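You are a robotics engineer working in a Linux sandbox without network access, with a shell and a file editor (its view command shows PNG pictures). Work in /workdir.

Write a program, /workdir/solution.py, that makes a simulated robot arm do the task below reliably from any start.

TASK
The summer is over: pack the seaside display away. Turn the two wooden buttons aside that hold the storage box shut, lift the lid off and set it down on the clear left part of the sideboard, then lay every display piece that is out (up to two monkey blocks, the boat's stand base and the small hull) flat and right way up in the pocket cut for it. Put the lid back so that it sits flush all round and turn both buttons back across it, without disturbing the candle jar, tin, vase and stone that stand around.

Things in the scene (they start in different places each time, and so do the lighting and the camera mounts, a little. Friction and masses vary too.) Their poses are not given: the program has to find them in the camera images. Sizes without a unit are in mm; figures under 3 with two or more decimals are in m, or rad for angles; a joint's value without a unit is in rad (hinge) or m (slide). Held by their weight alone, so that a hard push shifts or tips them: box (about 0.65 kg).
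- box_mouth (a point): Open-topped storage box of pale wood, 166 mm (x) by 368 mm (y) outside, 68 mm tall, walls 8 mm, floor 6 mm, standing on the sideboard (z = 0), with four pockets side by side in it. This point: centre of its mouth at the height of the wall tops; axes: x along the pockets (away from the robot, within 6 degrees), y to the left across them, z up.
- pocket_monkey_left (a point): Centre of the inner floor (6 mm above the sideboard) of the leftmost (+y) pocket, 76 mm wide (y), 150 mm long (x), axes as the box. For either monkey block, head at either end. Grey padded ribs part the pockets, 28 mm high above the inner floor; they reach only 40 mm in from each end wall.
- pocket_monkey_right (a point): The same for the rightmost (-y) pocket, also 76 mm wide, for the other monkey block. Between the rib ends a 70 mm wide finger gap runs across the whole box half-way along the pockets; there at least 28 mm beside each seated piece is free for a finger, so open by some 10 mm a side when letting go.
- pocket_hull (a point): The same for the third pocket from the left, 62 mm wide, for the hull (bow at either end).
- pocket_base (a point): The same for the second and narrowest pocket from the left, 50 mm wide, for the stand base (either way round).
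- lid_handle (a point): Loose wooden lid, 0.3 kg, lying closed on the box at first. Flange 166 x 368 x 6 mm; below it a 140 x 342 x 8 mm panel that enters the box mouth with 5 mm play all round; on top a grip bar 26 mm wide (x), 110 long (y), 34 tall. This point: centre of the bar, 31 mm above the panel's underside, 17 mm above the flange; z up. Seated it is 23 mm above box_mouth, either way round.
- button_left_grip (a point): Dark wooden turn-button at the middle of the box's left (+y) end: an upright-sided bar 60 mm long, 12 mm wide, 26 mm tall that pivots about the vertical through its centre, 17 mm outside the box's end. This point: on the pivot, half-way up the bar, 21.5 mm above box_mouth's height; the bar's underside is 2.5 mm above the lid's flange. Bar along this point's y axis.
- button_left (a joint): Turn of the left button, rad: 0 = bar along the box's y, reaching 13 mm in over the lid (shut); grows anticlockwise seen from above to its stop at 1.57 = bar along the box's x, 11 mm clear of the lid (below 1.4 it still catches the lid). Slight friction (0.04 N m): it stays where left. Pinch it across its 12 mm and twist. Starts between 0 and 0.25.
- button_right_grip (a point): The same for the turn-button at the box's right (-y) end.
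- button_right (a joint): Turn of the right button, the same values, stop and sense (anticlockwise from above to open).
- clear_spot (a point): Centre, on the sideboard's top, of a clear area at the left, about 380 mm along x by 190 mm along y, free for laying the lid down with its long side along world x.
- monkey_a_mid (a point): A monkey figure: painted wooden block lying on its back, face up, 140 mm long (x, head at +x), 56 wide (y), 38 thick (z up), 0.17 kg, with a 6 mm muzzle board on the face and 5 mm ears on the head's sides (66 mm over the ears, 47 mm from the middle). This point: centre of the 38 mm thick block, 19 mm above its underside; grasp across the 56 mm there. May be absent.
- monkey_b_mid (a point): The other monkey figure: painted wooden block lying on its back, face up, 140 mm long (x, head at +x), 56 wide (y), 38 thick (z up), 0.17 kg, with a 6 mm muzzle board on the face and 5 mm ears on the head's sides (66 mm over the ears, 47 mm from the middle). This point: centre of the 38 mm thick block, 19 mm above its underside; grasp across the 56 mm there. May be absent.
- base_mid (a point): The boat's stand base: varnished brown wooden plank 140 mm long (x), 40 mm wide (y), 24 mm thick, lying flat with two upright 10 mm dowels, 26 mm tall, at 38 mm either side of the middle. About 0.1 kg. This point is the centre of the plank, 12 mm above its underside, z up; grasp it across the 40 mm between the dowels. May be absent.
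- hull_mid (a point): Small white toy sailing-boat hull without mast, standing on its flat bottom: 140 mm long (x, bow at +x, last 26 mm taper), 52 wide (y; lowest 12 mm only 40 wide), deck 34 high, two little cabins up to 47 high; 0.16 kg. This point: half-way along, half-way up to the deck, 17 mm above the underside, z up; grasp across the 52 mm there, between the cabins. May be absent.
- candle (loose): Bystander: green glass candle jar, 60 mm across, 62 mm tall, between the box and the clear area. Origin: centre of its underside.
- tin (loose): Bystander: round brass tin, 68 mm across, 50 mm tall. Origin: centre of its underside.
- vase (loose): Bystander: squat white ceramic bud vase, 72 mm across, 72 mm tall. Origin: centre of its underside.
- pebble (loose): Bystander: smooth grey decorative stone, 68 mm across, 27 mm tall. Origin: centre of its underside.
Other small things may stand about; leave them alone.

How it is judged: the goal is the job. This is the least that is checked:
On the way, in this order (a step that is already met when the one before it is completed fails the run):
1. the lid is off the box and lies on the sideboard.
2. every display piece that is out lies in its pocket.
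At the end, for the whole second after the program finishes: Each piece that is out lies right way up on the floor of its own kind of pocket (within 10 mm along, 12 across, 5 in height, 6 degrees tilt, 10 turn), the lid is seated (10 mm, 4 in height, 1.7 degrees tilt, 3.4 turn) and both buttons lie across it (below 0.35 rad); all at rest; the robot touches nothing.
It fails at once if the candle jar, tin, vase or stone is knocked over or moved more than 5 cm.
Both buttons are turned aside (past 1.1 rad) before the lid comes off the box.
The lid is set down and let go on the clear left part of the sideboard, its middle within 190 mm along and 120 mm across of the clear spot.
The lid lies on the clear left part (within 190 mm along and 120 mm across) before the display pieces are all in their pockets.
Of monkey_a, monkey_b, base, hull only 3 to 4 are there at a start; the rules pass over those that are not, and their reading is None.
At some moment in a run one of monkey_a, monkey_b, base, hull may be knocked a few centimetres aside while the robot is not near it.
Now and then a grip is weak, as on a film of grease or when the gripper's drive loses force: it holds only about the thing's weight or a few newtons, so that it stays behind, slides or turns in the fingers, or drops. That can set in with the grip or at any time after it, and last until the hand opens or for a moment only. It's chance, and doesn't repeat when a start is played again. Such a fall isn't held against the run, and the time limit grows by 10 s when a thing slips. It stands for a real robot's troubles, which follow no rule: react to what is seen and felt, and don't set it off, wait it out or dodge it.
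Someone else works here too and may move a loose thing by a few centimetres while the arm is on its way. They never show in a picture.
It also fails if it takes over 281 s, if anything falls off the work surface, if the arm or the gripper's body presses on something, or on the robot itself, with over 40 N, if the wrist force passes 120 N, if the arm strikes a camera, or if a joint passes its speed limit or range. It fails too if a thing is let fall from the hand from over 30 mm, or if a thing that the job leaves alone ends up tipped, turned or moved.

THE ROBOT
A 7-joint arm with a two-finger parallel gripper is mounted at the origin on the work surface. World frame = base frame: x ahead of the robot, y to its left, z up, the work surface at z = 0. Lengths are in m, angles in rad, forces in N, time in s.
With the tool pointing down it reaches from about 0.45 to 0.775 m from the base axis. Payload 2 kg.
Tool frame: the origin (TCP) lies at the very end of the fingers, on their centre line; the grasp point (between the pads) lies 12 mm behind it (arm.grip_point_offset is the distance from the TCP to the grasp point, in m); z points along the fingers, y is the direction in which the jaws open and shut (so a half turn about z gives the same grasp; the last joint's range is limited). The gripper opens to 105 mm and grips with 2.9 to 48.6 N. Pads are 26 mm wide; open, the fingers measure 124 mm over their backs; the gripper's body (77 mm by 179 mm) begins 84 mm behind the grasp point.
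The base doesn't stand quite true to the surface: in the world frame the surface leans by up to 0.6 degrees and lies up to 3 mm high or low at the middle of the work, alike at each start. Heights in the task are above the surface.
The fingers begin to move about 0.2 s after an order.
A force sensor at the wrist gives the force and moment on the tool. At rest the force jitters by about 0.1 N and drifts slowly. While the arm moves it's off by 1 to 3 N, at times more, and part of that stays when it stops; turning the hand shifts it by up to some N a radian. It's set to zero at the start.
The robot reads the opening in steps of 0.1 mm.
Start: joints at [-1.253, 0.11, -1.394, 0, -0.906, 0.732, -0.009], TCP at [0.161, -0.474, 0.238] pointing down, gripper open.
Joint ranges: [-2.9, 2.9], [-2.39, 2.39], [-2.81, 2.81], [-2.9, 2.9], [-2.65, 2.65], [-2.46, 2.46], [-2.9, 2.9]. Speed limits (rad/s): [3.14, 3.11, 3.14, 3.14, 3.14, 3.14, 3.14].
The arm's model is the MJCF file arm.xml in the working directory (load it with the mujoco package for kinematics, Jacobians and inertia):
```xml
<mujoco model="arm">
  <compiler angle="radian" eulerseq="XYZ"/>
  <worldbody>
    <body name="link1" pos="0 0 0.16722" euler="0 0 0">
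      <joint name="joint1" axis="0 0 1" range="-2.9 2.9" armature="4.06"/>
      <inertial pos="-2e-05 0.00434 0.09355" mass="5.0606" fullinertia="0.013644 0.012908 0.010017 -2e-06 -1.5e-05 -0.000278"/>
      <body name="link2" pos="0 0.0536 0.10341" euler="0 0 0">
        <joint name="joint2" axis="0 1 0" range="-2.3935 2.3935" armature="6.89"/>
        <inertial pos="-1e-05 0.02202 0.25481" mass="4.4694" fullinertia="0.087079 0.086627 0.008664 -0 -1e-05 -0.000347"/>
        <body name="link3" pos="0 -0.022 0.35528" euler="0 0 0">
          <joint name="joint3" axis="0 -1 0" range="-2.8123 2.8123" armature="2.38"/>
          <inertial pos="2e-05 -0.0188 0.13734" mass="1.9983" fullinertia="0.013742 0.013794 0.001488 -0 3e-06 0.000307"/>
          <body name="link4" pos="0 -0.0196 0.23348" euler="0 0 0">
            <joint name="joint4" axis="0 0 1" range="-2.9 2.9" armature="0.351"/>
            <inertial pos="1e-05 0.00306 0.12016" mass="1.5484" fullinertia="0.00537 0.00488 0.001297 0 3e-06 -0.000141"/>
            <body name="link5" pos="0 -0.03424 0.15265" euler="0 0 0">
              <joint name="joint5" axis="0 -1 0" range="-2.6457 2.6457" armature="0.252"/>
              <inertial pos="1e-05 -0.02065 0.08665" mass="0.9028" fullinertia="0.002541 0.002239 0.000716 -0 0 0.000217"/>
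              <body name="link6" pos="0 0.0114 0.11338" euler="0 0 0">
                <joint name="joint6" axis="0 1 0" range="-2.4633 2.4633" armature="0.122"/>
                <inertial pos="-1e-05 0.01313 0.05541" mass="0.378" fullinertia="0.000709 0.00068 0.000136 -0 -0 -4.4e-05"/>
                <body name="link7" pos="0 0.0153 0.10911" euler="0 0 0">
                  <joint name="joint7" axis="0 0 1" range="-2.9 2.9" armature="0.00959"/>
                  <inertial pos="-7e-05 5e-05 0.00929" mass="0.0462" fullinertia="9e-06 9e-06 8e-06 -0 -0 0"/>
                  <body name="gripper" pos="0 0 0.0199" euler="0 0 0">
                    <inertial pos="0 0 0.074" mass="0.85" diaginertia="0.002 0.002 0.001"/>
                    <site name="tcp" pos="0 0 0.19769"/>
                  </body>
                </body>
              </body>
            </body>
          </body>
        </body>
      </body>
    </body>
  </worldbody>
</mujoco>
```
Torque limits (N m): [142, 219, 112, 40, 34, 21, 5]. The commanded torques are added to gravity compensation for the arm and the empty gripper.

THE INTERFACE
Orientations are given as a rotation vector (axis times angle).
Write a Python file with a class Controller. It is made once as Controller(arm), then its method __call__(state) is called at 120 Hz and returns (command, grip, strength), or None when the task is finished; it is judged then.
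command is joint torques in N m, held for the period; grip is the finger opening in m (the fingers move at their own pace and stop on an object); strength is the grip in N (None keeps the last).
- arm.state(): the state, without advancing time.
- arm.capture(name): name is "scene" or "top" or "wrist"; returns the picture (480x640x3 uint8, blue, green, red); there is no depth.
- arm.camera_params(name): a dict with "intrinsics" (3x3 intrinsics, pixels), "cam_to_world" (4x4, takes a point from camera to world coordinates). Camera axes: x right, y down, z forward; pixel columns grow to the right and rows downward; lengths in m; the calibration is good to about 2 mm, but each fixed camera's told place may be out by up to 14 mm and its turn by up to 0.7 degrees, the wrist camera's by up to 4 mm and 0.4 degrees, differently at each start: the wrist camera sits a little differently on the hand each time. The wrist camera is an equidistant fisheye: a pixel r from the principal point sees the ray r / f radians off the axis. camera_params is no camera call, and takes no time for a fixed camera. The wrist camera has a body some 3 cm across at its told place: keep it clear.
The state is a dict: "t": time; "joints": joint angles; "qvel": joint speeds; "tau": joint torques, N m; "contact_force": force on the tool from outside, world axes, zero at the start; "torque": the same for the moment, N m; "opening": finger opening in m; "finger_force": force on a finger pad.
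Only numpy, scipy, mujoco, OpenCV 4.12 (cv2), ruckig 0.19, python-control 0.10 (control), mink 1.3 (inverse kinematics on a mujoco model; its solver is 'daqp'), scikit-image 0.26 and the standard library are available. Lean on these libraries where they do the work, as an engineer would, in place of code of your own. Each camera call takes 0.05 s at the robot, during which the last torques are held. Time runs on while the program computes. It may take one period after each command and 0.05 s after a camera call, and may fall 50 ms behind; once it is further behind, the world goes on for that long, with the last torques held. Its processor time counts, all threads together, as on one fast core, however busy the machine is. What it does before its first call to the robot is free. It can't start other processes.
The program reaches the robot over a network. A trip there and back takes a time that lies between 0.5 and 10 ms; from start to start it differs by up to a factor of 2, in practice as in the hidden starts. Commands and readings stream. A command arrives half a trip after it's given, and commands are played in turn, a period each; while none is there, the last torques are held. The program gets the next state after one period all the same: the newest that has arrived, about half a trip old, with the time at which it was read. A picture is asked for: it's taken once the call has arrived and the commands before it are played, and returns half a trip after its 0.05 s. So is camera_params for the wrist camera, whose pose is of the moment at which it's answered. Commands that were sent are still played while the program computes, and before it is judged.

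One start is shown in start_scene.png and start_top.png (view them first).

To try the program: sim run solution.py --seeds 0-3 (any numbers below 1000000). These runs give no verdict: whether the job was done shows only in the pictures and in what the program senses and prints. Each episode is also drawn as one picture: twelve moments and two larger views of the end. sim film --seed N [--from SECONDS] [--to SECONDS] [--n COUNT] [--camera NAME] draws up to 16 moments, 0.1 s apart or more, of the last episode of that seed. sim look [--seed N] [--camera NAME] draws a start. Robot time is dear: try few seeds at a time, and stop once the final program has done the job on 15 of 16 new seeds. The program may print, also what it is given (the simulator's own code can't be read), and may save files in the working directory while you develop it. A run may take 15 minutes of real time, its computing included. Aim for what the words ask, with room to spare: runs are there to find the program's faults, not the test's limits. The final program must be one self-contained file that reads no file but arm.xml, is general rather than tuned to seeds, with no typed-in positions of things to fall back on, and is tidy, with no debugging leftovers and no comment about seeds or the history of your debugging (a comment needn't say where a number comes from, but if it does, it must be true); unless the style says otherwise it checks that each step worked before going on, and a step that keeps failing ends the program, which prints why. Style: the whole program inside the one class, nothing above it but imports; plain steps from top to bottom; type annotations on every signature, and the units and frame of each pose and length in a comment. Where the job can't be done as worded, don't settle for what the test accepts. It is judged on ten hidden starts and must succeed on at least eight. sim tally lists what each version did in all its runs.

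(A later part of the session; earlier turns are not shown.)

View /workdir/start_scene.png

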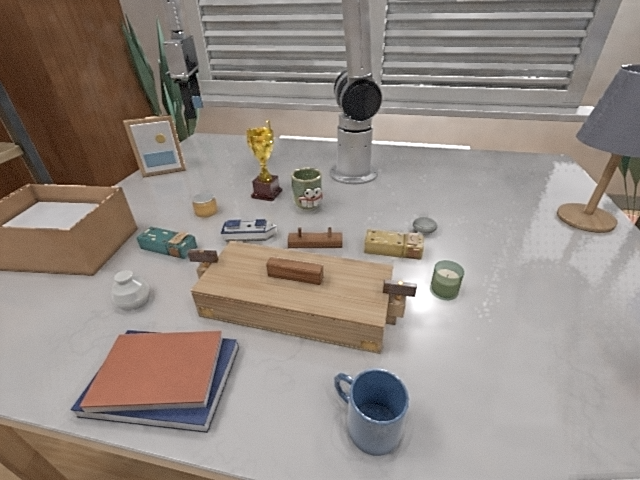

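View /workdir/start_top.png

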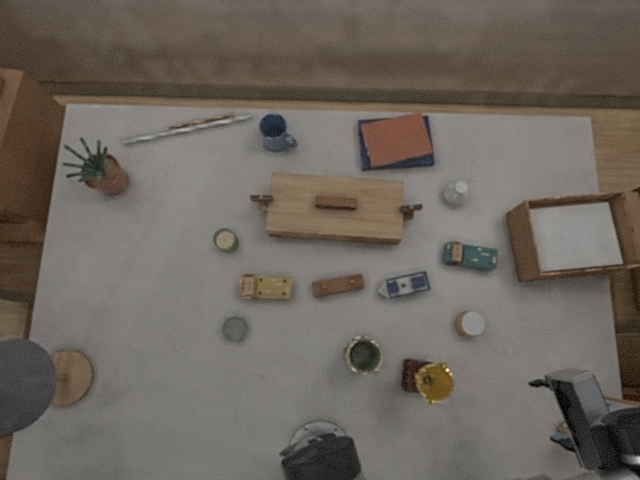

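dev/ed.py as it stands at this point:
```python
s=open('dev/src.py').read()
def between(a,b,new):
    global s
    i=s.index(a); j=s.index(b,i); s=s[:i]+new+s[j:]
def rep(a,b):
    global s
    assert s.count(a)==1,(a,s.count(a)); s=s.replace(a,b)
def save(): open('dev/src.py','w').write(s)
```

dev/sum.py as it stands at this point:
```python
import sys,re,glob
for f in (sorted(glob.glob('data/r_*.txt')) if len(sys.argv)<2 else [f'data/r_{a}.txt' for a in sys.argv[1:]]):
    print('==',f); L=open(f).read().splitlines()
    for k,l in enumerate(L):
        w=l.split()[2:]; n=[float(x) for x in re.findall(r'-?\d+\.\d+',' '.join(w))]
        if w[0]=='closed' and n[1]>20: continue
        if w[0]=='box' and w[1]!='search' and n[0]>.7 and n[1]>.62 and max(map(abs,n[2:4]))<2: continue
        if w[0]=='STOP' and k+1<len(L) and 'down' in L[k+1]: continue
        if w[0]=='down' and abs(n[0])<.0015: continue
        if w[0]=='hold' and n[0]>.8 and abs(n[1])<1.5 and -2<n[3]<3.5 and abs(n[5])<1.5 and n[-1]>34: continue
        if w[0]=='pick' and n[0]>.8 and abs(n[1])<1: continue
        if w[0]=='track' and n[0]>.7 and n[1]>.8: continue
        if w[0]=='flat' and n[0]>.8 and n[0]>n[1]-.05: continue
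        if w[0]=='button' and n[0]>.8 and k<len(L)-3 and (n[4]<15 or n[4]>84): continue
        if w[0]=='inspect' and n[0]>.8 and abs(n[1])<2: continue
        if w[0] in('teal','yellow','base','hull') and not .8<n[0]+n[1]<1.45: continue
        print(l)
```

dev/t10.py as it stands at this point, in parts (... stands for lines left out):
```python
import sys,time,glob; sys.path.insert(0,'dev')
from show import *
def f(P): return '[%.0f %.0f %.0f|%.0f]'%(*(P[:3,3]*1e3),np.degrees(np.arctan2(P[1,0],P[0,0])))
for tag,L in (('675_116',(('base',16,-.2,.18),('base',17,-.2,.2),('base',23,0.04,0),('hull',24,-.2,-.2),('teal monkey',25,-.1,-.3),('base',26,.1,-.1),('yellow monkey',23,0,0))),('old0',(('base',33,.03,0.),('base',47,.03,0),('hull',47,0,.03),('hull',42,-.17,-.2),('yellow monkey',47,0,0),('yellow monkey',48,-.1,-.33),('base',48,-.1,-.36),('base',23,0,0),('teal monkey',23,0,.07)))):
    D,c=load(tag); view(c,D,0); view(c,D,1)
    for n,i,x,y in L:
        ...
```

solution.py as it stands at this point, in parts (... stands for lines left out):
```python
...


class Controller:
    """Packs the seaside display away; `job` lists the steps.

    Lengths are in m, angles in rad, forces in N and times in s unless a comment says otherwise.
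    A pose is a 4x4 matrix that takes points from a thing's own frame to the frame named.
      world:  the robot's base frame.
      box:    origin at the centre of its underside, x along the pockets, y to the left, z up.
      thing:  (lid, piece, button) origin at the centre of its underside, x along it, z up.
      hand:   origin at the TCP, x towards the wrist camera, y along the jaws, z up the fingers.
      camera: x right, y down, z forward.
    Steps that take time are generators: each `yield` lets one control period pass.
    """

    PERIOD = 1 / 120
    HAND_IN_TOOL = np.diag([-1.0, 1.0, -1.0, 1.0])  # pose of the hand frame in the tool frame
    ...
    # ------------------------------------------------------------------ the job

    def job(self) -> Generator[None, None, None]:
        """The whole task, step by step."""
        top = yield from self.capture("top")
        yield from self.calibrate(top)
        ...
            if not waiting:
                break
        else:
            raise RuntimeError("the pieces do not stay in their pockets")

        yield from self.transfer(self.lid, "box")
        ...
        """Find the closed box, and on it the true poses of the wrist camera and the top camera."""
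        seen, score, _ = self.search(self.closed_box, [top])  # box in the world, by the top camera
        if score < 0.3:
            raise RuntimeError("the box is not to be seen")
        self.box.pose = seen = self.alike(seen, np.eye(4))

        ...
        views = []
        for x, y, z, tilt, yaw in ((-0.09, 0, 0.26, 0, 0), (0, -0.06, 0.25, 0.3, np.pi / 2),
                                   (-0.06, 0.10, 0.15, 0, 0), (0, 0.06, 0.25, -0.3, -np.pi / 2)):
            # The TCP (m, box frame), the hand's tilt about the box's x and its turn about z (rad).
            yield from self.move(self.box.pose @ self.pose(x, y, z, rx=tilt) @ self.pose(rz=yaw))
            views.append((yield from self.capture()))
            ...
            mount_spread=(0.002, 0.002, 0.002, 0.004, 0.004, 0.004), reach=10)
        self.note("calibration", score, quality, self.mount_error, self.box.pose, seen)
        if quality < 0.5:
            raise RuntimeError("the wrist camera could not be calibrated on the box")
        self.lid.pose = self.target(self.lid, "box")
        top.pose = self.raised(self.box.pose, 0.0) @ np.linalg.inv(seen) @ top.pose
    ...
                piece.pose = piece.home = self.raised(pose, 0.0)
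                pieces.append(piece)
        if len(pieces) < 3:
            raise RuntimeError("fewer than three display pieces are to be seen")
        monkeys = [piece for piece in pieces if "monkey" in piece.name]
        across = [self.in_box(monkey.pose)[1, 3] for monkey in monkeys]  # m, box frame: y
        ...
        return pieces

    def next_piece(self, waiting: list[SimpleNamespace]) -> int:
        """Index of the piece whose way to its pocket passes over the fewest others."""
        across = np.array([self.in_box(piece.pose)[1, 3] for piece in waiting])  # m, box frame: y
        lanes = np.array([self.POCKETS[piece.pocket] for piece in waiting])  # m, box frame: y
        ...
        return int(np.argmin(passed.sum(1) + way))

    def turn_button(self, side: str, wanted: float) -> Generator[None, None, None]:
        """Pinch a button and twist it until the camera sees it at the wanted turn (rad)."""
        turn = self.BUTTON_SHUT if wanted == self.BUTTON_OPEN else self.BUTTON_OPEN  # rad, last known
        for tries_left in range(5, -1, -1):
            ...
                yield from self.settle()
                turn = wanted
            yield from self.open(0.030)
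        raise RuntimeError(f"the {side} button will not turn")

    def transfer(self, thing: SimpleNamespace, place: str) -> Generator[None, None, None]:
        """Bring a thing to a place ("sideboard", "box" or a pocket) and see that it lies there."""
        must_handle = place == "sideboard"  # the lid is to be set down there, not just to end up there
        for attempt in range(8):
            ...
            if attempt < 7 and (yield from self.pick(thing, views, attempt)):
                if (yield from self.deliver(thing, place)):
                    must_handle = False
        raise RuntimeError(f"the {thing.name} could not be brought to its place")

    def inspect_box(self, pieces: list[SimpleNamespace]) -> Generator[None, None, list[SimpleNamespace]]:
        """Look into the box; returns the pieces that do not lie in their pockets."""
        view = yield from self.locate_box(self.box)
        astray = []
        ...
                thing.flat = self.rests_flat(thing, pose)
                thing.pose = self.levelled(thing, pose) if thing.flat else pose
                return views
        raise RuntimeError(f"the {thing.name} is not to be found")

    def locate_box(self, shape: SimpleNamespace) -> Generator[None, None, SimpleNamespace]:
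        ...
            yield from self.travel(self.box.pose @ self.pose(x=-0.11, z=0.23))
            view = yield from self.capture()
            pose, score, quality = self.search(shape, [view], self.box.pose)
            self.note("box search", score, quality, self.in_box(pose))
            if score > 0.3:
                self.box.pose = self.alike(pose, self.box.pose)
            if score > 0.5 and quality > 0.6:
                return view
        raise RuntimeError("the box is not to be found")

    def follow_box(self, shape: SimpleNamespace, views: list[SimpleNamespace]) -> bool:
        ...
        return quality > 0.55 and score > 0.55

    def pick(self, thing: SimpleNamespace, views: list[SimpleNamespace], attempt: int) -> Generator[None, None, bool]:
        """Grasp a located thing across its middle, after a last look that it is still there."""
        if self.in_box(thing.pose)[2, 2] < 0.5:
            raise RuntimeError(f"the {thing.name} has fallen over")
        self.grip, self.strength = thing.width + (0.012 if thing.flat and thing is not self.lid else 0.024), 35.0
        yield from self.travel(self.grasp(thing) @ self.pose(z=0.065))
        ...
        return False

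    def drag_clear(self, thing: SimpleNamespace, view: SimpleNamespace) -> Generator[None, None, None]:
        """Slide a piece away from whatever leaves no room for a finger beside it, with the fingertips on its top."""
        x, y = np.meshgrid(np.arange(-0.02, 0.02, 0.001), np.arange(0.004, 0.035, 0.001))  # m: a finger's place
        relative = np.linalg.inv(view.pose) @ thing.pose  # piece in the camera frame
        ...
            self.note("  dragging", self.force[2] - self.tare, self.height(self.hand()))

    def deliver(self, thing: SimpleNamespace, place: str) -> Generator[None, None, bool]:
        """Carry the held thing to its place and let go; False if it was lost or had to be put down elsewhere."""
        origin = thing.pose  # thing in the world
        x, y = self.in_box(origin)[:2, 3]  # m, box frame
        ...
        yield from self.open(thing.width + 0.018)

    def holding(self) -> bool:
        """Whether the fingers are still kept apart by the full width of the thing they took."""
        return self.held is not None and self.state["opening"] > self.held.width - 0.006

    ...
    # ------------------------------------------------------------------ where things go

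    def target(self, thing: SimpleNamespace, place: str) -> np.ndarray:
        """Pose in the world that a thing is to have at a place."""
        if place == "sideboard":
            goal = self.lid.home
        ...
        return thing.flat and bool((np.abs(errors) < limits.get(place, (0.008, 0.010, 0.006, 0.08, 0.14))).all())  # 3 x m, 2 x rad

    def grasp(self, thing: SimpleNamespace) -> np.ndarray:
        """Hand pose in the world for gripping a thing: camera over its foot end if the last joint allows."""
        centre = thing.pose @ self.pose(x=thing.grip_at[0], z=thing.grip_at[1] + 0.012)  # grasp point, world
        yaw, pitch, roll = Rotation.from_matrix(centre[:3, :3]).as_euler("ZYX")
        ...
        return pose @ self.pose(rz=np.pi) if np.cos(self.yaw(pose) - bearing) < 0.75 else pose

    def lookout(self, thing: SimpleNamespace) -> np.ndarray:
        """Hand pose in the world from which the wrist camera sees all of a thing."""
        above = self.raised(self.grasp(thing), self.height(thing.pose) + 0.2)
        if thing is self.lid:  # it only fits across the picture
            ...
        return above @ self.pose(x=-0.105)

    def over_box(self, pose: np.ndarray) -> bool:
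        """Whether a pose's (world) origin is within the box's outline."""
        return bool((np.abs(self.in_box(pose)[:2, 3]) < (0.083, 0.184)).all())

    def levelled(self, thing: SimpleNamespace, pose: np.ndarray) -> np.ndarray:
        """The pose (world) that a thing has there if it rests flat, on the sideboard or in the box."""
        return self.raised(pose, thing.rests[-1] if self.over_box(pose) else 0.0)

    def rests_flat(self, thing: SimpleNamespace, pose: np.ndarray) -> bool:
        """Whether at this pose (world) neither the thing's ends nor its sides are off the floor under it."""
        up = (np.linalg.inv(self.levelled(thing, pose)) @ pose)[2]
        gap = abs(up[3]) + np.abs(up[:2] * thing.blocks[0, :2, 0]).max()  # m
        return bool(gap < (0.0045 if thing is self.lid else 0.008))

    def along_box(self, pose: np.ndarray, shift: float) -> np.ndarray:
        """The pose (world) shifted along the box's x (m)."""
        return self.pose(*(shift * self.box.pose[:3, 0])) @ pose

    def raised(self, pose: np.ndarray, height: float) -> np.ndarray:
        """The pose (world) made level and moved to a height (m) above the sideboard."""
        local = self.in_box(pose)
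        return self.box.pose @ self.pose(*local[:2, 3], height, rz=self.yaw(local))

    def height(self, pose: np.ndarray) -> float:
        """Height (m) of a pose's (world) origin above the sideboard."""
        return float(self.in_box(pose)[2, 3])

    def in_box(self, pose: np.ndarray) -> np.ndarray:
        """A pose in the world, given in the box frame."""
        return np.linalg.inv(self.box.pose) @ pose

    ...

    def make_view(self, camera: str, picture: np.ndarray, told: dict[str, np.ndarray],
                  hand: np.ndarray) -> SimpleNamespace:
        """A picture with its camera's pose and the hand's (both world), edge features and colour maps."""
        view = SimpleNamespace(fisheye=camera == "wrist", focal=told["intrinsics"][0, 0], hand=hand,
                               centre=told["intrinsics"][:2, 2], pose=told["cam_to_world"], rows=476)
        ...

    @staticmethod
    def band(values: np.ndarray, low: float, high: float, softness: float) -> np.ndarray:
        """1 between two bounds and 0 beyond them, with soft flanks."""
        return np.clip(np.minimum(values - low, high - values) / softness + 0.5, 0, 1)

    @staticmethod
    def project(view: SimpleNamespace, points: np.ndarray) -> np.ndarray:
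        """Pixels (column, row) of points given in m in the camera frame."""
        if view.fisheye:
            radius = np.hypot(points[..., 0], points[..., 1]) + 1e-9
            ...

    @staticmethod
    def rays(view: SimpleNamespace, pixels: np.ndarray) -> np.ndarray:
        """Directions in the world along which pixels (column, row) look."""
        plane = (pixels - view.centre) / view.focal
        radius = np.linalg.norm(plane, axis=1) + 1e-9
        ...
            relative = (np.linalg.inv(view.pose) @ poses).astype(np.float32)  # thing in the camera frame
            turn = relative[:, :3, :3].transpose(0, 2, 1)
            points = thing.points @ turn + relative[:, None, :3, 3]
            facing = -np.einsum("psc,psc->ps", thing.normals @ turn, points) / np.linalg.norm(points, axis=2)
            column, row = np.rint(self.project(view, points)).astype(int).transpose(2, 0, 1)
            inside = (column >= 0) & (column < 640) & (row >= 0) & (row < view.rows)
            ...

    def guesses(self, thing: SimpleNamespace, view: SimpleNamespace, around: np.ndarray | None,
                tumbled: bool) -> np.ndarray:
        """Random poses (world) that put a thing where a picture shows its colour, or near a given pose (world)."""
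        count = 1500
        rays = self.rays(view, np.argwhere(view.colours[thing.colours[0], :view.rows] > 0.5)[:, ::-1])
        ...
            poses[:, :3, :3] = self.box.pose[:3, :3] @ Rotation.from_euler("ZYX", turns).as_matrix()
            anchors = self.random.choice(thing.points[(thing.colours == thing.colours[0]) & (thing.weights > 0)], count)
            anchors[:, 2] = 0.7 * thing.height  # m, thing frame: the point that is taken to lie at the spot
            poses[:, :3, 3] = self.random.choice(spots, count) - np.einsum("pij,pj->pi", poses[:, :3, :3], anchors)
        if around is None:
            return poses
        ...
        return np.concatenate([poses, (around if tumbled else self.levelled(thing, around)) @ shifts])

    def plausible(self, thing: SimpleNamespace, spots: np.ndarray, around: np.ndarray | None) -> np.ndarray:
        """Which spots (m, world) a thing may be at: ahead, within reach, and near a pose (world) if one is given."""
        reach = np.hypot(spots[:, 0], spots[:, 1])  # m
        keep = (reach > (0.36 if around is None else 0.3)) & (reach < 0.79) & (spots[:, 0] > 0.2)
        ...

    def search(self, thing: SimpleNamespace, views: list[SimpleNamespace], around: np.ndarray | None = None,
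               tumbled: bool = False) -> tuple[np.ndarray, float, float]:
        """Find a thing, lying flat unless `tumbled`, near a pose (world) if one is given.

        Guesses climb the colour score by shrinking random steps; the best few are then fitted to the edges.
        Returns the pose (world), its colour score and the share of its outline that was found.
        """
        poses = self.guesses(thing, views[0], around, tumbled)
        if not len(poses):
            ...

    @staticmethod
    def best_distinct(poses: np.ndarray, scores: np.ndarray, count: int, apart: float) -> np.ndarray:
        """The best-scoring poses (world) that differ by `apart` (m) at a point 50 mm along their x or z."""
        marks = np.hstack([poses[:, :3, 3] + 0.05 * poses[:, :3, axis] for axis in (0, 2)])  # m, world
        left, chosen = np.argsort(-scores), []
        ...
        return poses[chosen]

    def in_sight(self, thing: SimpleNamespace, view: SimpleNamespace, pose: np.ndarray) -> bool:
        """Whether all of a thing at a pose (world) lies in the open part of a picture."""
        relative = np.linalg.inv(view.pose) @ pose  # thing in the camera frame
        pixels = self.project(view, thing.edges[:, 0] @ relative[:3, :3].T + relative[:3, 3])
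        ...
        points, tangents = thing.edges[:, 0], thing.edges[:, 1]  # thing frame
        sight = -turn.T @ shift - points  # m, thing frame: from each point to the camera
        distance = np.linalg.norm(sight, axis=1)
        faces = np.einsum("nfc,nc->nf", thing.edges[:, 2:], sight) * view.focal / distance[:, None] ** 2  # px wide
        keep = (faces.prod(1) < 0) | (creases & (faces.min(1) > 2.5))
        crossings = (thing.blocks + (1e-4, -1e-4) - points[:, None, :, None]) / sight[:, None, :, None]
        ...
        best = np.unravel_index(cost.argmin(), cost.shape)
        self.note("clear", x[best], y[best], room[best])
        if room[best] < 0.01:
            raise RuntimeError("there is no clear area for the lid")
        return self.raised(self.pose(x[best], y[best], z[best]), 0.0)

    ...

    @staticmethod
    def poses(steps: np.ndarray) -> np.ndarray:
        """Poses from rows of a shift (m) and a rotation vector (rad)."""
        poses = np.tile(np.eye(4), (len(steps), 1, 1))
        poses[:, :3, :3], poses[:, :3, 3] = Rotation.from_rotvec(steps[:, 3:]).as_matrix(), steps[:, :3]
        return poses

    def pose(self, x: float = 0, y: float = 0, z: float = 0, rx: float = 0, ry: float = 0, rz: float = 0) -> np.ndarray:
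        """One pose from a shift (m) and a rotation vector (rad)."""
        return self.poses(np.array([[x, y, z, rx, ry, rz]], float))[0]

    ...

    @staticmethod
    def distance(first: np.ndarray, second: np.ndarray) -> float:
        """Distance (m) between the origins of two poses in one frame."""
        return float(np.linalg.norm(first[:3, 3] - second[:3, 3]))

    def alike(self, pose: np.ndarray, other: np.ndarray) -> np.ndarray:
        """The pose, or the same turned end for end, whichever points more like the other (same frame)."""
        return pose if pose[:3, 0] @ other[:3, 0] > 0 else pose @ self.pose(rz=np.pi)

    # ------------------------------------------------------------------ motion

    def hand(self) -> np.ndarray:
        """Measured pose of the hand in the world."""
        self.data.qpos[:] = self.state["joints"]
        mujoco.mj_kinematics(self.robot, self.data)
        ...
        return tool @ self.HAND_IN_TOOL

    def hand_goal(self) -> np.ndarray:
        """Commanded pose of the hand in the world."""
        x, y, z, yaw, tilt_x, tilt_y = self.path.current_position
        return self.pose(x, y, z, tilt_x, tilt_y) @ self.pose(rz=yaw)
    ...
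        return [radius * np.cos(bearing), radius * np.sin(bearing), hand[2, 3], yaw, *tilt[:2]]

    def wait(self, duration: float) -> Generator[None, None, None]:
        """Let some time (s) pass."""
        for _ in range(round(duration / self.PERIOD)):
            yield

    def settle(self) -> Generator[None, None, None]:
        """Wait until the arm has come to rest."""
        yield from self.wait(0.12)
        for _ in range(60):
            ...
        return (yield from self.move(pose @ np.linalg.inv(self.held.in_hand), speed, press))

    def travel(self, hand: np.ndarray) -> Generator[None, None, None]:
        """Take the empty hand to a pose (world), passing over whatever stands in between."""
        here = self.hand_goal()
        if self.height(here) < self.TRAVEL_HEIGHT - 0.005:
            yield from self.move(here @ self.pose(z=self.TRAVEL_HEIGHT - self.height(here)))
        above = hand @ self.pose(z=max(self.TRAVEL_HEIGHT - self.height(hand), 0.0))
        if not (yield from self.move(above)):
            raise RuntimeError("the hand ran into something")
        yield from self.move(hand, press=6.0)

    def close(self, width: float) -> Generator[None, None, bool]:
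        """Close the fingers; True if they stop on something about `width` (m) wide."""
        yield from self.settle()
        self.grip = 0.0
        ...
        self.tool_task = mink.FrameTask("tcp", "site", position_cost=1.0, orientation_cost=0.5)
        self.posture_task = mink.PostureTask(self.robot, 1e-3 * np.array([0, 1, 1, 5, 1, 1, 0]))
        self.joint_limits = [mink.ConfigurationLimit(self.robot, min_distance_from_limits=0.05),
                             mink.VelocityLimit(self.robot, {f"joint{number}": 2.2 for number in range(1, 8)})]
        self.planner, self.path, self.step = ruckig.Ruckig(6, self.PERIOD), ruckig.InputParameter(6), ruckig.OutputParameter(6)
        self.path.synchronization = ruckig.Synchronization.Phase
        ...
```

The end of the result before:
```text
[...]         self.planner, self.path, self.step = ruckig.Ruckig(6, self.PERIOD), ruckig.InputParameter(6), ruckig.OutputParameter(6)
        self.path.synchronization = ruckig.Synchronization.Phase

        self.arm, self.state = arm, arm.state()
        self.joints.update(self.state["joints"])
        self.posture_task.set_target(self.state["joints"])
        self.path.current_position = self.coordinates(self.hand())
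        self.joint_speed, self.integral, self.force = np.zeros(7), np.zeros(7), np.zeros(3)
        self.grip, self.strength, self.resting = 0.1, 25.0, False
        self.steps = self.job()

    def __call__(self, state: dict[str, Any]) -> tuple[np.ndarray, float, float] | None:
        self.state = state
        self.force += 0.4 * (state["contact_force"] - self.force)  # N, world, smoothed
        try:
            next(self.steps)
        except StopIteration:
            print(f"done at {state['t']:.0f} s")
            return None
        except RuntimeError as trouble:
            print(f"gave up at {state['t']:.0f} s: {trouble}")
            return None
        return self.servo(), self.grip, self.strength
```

```bash
cd /workdir; cat > dev/src.py <<'E'
import itertools
from collections.abc import Generator
from types import SimpleNamespace
from typing import Any

import cv2
import mink
import mujoco
import numpy as np
import ruckig
from scipy.optimize import least_squares
from scipy.spatial.transform import Rotation


class Controller:
    """Packs the seaside display away; `job` lists the steps.

    Lengths are in m, angles in rad, forces in N and times in s unless a comment says otherwise.
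    A pose is a 4x4 matrix that takes points from a thing's own frame to the frame named:
      world:  the robot's base frame.
      box:    origin at the centre of its underside, x along the pockets, y to the left, z up.
      thing:  (lid, piece, button) origin at the centre of its underside, x along it, z up.
      hand:   origin at the TCP, x towards the wrist camera, y along the jaws, z up the fingers.
      camera: x right, y down, z forward.
    A sighting has a `score` (how well the colours agree) and a `quality` (share of the outline found), 1 at best.
    Steps that take time are generators: each `yield` lets one control period pass.
    """

    PERIOD = 1 / 120  # s
    HAND_IN_TOOL = np.diag([-1.0, 1.0, -1.0, 1.0])  # pose of the hand in the tool frame
    DRY_FRICTION = np.array([8.0, 11.8, 6.4, 2.0, 1.6, 1.17, 0.245])  # N m, per joint
    VISCOUS_FRICTION = np.array([7.5, 10.0, 6.5, 1.0, 0.7, 0.6, 0.225])  # N m s/rad, per joint
    TORQUE_LIMIT = np.array([142.0, 219.0, 112.0, 40.0, 34.0, 21.0, 5.0])  # N m, per joint
    BRACKET_LIP = np.array([0.0, -0.001, 0.054, 1.0])  # m, told wrist camera frame; it hides the rows below it
    PAD_CENTRE = 0.012  # m, hand frame: z of the grasp point
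    TRAVEL_HEIGHT = 0.14  # m above the sideboard: the empty TCP clears the lid's bar and the buttons

    POCKETS = {"left": 0.117, "base": 0.040, "hull": -0.034, "right": -0.117}  # m, box frame: y of their centres
    BUTTONS = {"left": 0.201, "right": -0.201}  # m, box frame: y of their pivots
    BUTTON_OPEN, BUTTON_SHUT = 1.53, 0.05  # rad, each a little short of the end of its travel
    FLOOR_HEIGHT, LID_HEIGHT, BUTTON_HEIGHT = 0.006, 0.060, 0.0765  # m, box frame: z of what rests there

    # How far a pose may be off before an edge fit: x, y, z in m and three turns in rad, thing frame.
    FREE = (0.01, 0.01, 0.008, 0.08, 0.08, 0.08)
    FLAT = (0.01, 0.01, 0.0, 0.0, 0.0, 0.05)

    # Bounds on hue (degrees) and least saturation of each paint, with the sideboard as white.
    PAINTS = {"wood": (15, 43, 0.16), "brown": (14, 29, 0.25), "yellow": (36.5, 60, 0.26),
              "teal": (140, 203, 0.12), "blue": (205, 260, 0.16)}
    COLOURS = (*PAINTS, "dark", "white")

    # ------------------------------------------------------------------ interface

    def __init__(self, arm: Any) -> None:
        self.describe_things()
        self.random = np.random.default_rng(0)
        self.mount_error = None  # pose of the true wrist camera in the told one's frame
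        self.white = {}  # the sideboard's colour (blue, green, red) in each camera
        self.held = None  # the thing in the fingers

        self.robot = mujoco.MjModel.from_xml_path("arm.xml")
        self.robot.opt.gravity[:] = 0  # the robot compensates for gravity itself
        self.data = mujoco.MjData(self.robot)
        self.joints = mink.Configuration(self.robot)
        self.tool_task = mink.FrameTask("tcp", "site", position_cost=1.0, orientation_cost=0.5)
        self.posture_task = mink.PostureTask(self.robot, 1e-3 * np.array([0, 1, 1, 5, 1, 1, 0]))
        self.joint_limits = [mink.ConfigurationLimit(self.robot, min_distance_from_limits=0.05),
                             mink.VelocityLimit(self.robot, {f"joint{number}": 2.2 for number in range(1, 8)})]
        self.planner = ruckig.Ruckig(6, self.PERIOD)
        self.path, self.step = ruckig.InputParameter(6), ruckig.OutputParameter(6)
        self.path.synchronization = ruckig.Synchronization.Phase

        self.arm, self.state = arm, arm.state()
        self.joints.update(self.state["joints"])
        self.posture_task.set_target(self.state["joints"])
        self.path.current_position = self.coordinates(self.hand())
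        self.joint_speed, self.integral = np.zeros(7), np.zeros(7)  # rad/s, N m
        self.load = np.zeros(6)  # N and N m, world axes: smoothed force and moment on the tool
        self.grip, self.strength, self.resting = 0.1, 25.0, False  # m of opening, N
        self.steps = self.job()

    def __call__(self, state: dict[str, Any]) -> tuple[np.ndarray, float, float] | None:
        self.state = state
        self.load += 0.4 * (np.concatenate([state["contact_force"], state["torque"]]) - self.load)
        try:
            next(self.steps)
        except StopIteration:
            print(f"Packed away and buttoned shut after {state['t']:.0f} s.")
            return None
        except RuntimeError as trouble:
            print(f"Gave up after {state['t']:.0f} s: {trouble}.")
            return None
        return self.servo(), self.grip, self.strength

    # ------------------------------------------------------------------ the job

    def job(self) -> Generator[None, None, None]:
        """The whole task, step by step."""
        top = yield from self.capture("top")
        yield from self.calibrate(top)
        self.lid.home = self.find_clear_spot(top)  # world
        pieces = self.find_pieces(top)

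        for side in ("right", "left"):
            yield from self.turn_button(side, self.BUTTON_OPEN)
        yield from self.transfer(self.lid, "sideboard")

        waiting = list(pieces)
        for _ in range(3):
            while waiting:
                piece = waiting.pop(self.next_piece(waiting))
                yield from self.transfer(piece, piece.pocket)
            waiting = yield from self.inspect_box(pieces)
            if not waiting:
                break
        else:
            raise RuntimeError("the pieces do not stay in their pockets")

        yield from self.transfer(self.lid, "box")
        for side in ("right", "left"):
            yield from self.turn_button(side, self.BUTTON_SHUT)

    def calibrate(self, top: SimpleNamespace) -> Generator[None, None, None]:
        """Find the closed box, and by it the sideboard's plane and the true poses of the wrist and top cameras."""
        seen, score, _ = self.search(self.closed_box, [top])  # box in the world, as the top camera has it
        if score < 0.3:
            raise RuntimeError("the box is not to be seen")
        self.box.pose = seen = self.alike(seen, np.eye(4))

        yield from self.move(self.pose(z=0.06) @ self.hand_goal())  # m up, world: over anything tall on the way
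        views = []
        for x, y, z, tilt, yaw in ((-0.09, 0, 0.26, 0, 0), (0, -0.06, 0.25, 0.3, np.pi / 2),
                                   (-0.06, 0.10, 0.15, 0, 0), (0, 0.06, 0.25, -0.3, -np.pi / 2)):
            # The TCP (m, box frame), the hand's tilt about the box's x and its turn about its own z (rad).
            yield from self.move(self.box.pose @ self.pose(x, y, z, rx=tilt) @ self.pose(rz=yaw))
            views.append((yield from self.capture()))
            if len(views) == 1:
                self.box.pose = self.alike(self.search(self.closed_box, views, seen)[0], seen)
        self.box.pose, quality, self.mount_error = self.fit(
            self.closed_box, views, self.box.pose, (0.01, 0.01, 0.004, 0.004, 0.004, 0.03),  # m, rad; box frame
            mount_spread=(0.002, 0.002, 0.002, 0.004, 0.004, 0.004), reach=10)  # m, rad; camera frame
        self.note("calibration", score, quality, self.mount_error, self.box.pose, seen)
        if quality < 0.5:
            raise RuntimeError("the wrist camera could not be calibrated on the box")
        self.lid.pose = self.target(self.lid, "box")
        top.pose = self.box.pose @ np.linalg.inv(seen) @ top.pose  # world

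    def find_clear_spot(self, top: SimpleNamespace) -> np.ndarray:
        """Pose (world) for the lid: long side along x, on bare sideboard, just left of what stands by the box."""
        cell = 0.005  # m
        x, y = np.meshgrid(np.arange(0.0, 1.0, cell), np.arange(-0.2, 0.9, cell), indexing="ij")  # m, world
        normal, origin = self.box.pose[:3, 2], self.box.pose[:3, 3]  # the sideboard's plane in the world
        z = origin[2] - ((x - origin[0]) * normal[0] + (y - origin[1]) * normal[1]) / normal[2]  # m, world
        hsv = self.sample(top, cv2.GaussianBlur(top.hsv, (0, 0), 1.0), np.dstack([x, y, z]))
        contrast = np.abs(hsv[..., 2] - cv2.GaussianBlur(hsv[..., 2], (0, 0), 4))
        bare = (hsv[..., 1] < 0.14) & (contrast < 0.08)
        room = cv2.distanceTransform(bare.astype(np.uint8), cv2.DIST_L2, 5) * cell  # m to the nearest thing
        room = cv2.erode(room, np.ones((round(0.368 / cell), round(0.166 / cell))))  # m from the lid's rim to it
        reach = np.hypot(x, y)  # m from the base axis
        cost = np.abs(reach - 0.64) + y + 10 * np.clip(0.05 - room, 0, None)  # m: mid-reach, near the box, roomy
        cost[(y < origin[1] + 0.3) | (reach > 0.75) | (x < 0.35)] = np.inf
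        best = np.unravel_index(cost.argmin(), cost.shape)
        self.note("clear", x[best], y[best], room[best])
        if room[best] < 0.01:
            raise RuntimeError("there is no clear area for the lid")
        return self.raised(self.pose(x[best], y[best], z[best]), 0.0)

    def find_pieces(self, top: SimpleNamespace) -> list[SimpleNamespace]:
        """The pieces that are out, each with its rough pose (world) and the pocket it goes in."""
        pieces = []
        for piece in self.pieces:
            pose, score, quality = self.search(piece, [top])  # world
            self.note(piece.name, score, quality, pose)
            if score > 0.2 and score + quality > 1.05:
                piece.pose = piece.home = pose
                pieces.append(piece)
        if len(pieces) < 3:
            raise RuntimeError("fewer than three display pieces are to be seen")
        monkeys = [piece for piece in pieces if "monkey" in piece.name]
        across = [self.in_box(monkey.pose)[1, 3] for monkey in monkeys]  # m, box frame: y
        parting = np.mean(across) if len(monkeys) == 2 else 0.0  # m, box frame: y
        for monkey, y in zip(monkeys, across):
            monkey.pocket = "left" if y > parting else "right"
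        return pieces

    def next_piece(self, waiting: list[SimpleNamespace]) -> int:
        """Index of the piece whose way to its pocket passes over the fewest others."""
        across = np.array([self.in_box(piece.pose)[1, 3] for piece in waiting])  # m, box frame: y
        lanes = np.array([self.POCKETS[piece.pocket] for piece in waiting])  # m, box frame: y
        way = np.abs(across - lanes)  # m
        passed = np.abs(across - (across + lanes)[:, None] / 2) < way[:, None] / 2 + 0.09
        return int(np.argmin(passed.sum(1) + way))

    def turn_button(self, side: str, wanted: float) -> Generator[None, None, None]:
        """Pinch a button and twist it until the camera sees it at the wanted turn (rad)."""
        mount = self.pose(y=self.BUTTONS[side], z=self.BUTTON_HEIGHT, rz=-np.pi / 2)  # button at turn 0, box frame
        turn = self.BUTTON_SHUT if wanted == self.BUTTON_OPEN else self.BUTTON_OPEN  # rad, last known
        for tries_left in range(5, -1, -1):
            lookout = self.box.pose @ mount @ self.pose(rz=turn) @ self.pose(x=-0.085, z=0.085)  # hand in the world
            yield from self.travel(lookout)
            view = yield from self.capture()
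            self.follow_box(self.closed_box, [view])
            pivot = self.box.pose @ mount  # world
            starts = np.array([pivot @ self.pose(rz=angle) for angle in np.linspace(0, 1.6, 17)])  # world
            likely = starts[np.argsort(-self.agreement(self.button, [view], starts))[:3]]
            fits = [self.fit(self.button, [view], start, (0.002, 0.002, *self.FLAT[2:]), reach=5) for start in likely]
            bar, quality, _ = fits[np.argmax([fit[1] for fit in fits])]  # button in the world
            self.note("button", side, quality, np.linalg.inv(pivot) @ bar)
            if quality < 0.55:
                yield from self.locate_box(self.closed_box)
                continue
            turn = self.yaw(np.linalg.inv(pivot) @ bar)
            if abs(turn - wanted) < 0.08:
                return
            if not tries_left:
                break
            pinch = bar @ self.pose(z=0.008)  # hand in the world, the fingertips 8 mm up the bar
            self.grip, self.strength = 0.034, 25.0  # m, N
            yield from self.move(pinch @ self.pose(z=0.035), press=6.0)
            if (yield from self.move(pinch, speed=0.05, press=5.0)) and (yield from self.close(0.012)):
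                yield from self.move(pinch @ self.pose(rz=wanted - turn))
                yield from self.settle()
                turn = wanted
            yield from self.open(0.030)
        raise RuntimeError(f"the {side} button will not turn")

    def transfer(self, thing: SimpleNamespace, place: str) -> Generator[None, None, None]:
        """Bring a thing to a place ("sideboard", "box" or a pocket) and see that it lies there."""
        must_handle = place == "sideboard"  # the lid is to be set down there, not just to end up there
        thing.blocked = False
        for tries_left in range(7, -1, -1):
            views = yield from self.locate(thing)
            if not must_handle and self.lies_at(thing, place):
                return
            if not tries_left or not (yield from self.pick(thing, views)):
                continue
            if (yield from self.deliver(thing, place)):
                must_handle = False
            elif place != "sideboard":
                yield from self.locate_box(self.box if thing is not self.lid else None)
        raise RuntimeError(f"the {thing.name} could not be brought to its place")

    def inspect_box(self, pieces: list[SimpleNamespace]) -> Generator[None, None, list[SimpleNamespace]]:
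        """Look into the box; returns the pieces that do not lie in their pockets."""
        view = yield from self.locate_box(self.box)
        astray = []
        for piece in pieces:
            start = self.alike(self.target(piece, piece.pocket), piece.pose)  # world
            piece.pose, quality, _ = self.fit(piece, [view], start, self.FLAT)
            self.note("inspect", piece.name, quality, self.in_box(piece.pose))
            if quality < 0.55 or not self.lies_at(piece, piece.pocket):
                astray.append(piece)
        return astray

    # ------------------------------------------------------------------ finding one thing

    def locate(self, thing: SimpleNamespace) -> Generator[None, None, list[SimpleNamespace]]:
        """Update a thing's pose (world) from pictures taken above its last known one; returns those pictures."""
        for attempt in range(6):
            lookout = self.lookout(thing)  # hand in the world
            yield from self.travel(lookout)
            views = [(yield from self.capture())]
            pose, quality, _ = self.fit(thing, views, self.levelled(thing, thing.pose), self.FLAT)  # world
            score = self.agreement(thing, views, pose[None])[0]
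            self.note("track", thing.name, score, quality, self.in_box(pose))
            if quality < 0.75 or score < 0.3:
                pose, score, quality = self.search(thing, views, thing.pose)
                self.note("search", thing.name, score, quality, self.in_box(pose))

            # If the picture shows little of it, look from higher up; if it shows only a part, aim afresh.
            if score < 0.25 or score + quality < 0.7:
                yield from self.travel(lookout @ self.pose(x=-0.02, z=0.13))  # m, hand frame
                pose, score, quality = self.search(thing, [(yield from self.capture())], thing.pose, tumbled=True)
                self.note("wide", thing.name, score, quality, self.in_box(pose))
                if score > 0.2:
                    thing.pose = self.levelled(thing, pose)
                continue
            if attempt < 3 and not self.in_sight(thing, views[0], pose):
                thing.pose = pose
                continue

            # A second picture from the side tells whether it lies flat.
            inward = np.sign((np.linalg.inv(lookout) @ self.box.pose)[1, 3])
            yield from self.travel(lookout @ self.pose(y=0.09 * inward))  # m, hand frame
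            views.append((yield from self.capture()))
            if thing is not self.lid and self.over_box(pose) and not self.follow_box(self.box, views):
                yield from self.locate_box(self.box)
            thing.pose, flat_quality, _ = self.fit(thing, views, self.levelled(thing, pose), self.FLAT, reach=3)
            pose, quality, _ = self.fit(thing, views, thing.pose, self.FREE, reach=5)
            self.note("  flat", flat_quality, quality, self.in_box(thing.pose), self.in_box(pose))
            thing.flat = flat_quality > 0.65 and (self.rests_flat(thing, pose) or flat_quality > quality - 0.03)
            if thing.flat:
                return views

            # It seems to lie askew: look from the other side too and let it take any pose.
            yield from self.travel(lookout @ self.pose(y=-0.07 * inward, z=0.04))  # m, hand frame
            views.append((yield from self.capture()))
            pose, score, quality = self.search(thing, views, pose, tumbled=True)
            self.note("  tumbled", score, quality, self.in_box(pose))
            if score > 0.3 and quality > 0.55:
                thing.flat = self.rests_flat(thing, pose)
                thing.pose = self.levelled(thing, pose) if thing.flat else pose
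                return views
        raise RuntimeError(f"the {thing.name} is not to be found")

    def locate_box(self, shape: SimpleNamespace) -> Generator[None, None, SimpleNamespace]:
        """Update the box's pose (world) from a picture above it, given its open or closed shape; returns that."""
        for _ in range(4):
            yield from self.travel(self.box.pose @ self.pose(x=-0.11, z=0.23))  # m, box frame
            view = yield from self.capture()
            pose, score, quality = self.search(shape, [view], self.box.pose)  # world
            self.note("box search", score, quality, self.in_box(pose))
            if score > 0.3:
                self.box.pose = self.alike(pose, self.box.pose)
            if score > 0.5 and quality > 0.6:
                return view
        raise RuntimeError("the box is not to be found")

    def follow_box(self, shape: SimpleNamespace, views: list[SimpleNamespace]) -> bool:
        """Update the box's pose (world) from pictures that show some of it; False if it is not where it was."""
        pose, quality, _ = self.fit(shape, views, self.box.pose, self.FLAT)  # world
        found = quality > 0.55 and self.agreement(shape, views, pose[None], unseen=1.0)[0] > 0.55
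        self.note("  box", quality, self.agreement(shape, views, pose[None], unseen=1.0)[0], self.in_box(pose))
        if found:
            self.box.pose = pose
        return found

    # ------------------------------------------------------------------ handling one thing

    def pick(self, thing: SimpleNamespace, views: list[SimpleNamespace]) -> Generator[None, None, bool]:
        """Grasp a located thing across its middle, after a last look that it is still there."""
        if self.in_box(thing.pose)[2, 2] < 0.5:
            raise RuntimeError(f"the {thing.name} has fallen over")
        play = 0.012 if thing.flat and thing is not self.lid else 0.024  # m of opening beyond its width
        self.grip, self.strength = thing.width + play, 35.0
        yield from self.travel(self.grasp(thing) @ self.pose(z=0.075))  # m, hand frame
        view = yield from self.capture()
        pose, _, _ = self.fit(thing, [*views, view], thing.pose, self.FLAT if thing.flat else self.FREE, reach=5)
        self.note("pick", thing.name, self.edges_found(thing, [view], pose), np.linalg.inv(thing.pose) @ pose)
        if self.edges_found(thing, [view], pose) < 0.55:
            return False

        thing.pose = pose  # world
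        grasp = self.grasp(thing)  # hand in the world
        yield from self.move(grasp, speed=0.05, press=4.0)
        if self.distance(self.hand(), grasp) > 0.008:  # m: a finger has landed on something
            if thing.blocked and thing.flat and thing is not self.lid and not self.over_box(pose):
                yield from self.drag_clear(thing, views[0])
            thing.blocked = True
            return False
        if not (yield from self.close(thing.width)):
            yield from self.open(thing.width + play)
            return False

        # The jaws centre the thing and square it up; its pitch and its place along the pads stay as they were.
        before = np.linalg.inv(self.hand()) @ pose  # thing in the hand frame
        after = self.pose(x=before[0, 3], z=before[2, 3], ry=np.arctan2(before[0, 2], before[2, 2]))  # the same
        thing.in_hand = thing.as_gripped = self.alike(after, before)
        self.held = thing
        return True

    def drag_clear(self, thing: SimpleNamespace, view: SimpleNamespace) -> Generator[None, None, None]:
        """Slide a piece away from whatever leaves no room for a finger beside it, with the fingertips on its top."""
        x, y = np.meshgrid(np.arange(-0.02, 0.02, 0.001), np.arange(0.004, 0.035, 0.001))  # m, from its side's middle
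        clutter = []
        for side in (1, -1):
            points = np.dstack([x, side * (y + thing.width / 2), np.full_like(x, thing.top)])  # m, thing frame
            hsv = self.sample(view, view.hsv, points @ thing.pose[:3, :3].T + thing.pose[:3, 3])
            clutter.append(2 * hsv[..., 1].mean() + hsv[..., 2].std() + abs(1 - hsv[..., 2].mean()) / 2)
        stride = 0.006 * thing.pose[:3, 1] * (-1 if clutter[0] > clutter[1] else 1)  # m, world
        self.note("drag", np.array(clutter), stride)

        touch = self.raised(self.grasp(thing), thing.top)  # hand in the world
        yield from self.travel(touch @ self.pose(z=0.065))  # m, hand frame
        yield from self.close(0.0)
        yield from self.move(touch @ self.pose(z=0.008), speed=0.05, press=4.0)
        unloaded = self.load[2]  # N
        for _ in range(6):
            pressure = self.load[2] - unloaded  # N
            if pressure < 4.0:
                yield from self.move(self.hand_goal() @ self.pose(z=-0.012), speed=0.01, press=5.0 - pressure)
            if self.height(self.hand()) < thing.top - 0.003:
                return
            yield from self.move(self.pose(*stride) @ self.hand_goal(), speed=0.03)
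            self.note("  dragging", self.load[2] - unloaded, self.height(self.hand()))

    def deliver(self, thing: SimpleNamespace, place: str) -> Generator[None, None, bool]:
        """Carry the held thing to its place and let go; False if it was lost or had to be put down elsewhere."""
        origin = thing.pose  # thing in the world
        x, y = self.in_box(origin)[:2, 3]  # m, box frame
        from_front = thing is not self.lid and (x < -0.12 or (x < 0.05 and abs(y) > 0.29))
        clear = 0.085 if from_front else 0.125  # m above the sideboard: over the walls, or over the buttons too
        if from_front and thing.flat:
            thing.home = origin

        lifted = self.pose(z=max(clear - self.height(origin), 0.05)) @ origin  # thing in the world
        steady = (yield from self.carry(lifted, speed=0.15)) and (yield from self.check_hold(thing, 0.006))

        # A piece goes round the buttons and is lined up before its pocket, so that it crosses the wall end on.
        if steady and from_front and x > -0.15:
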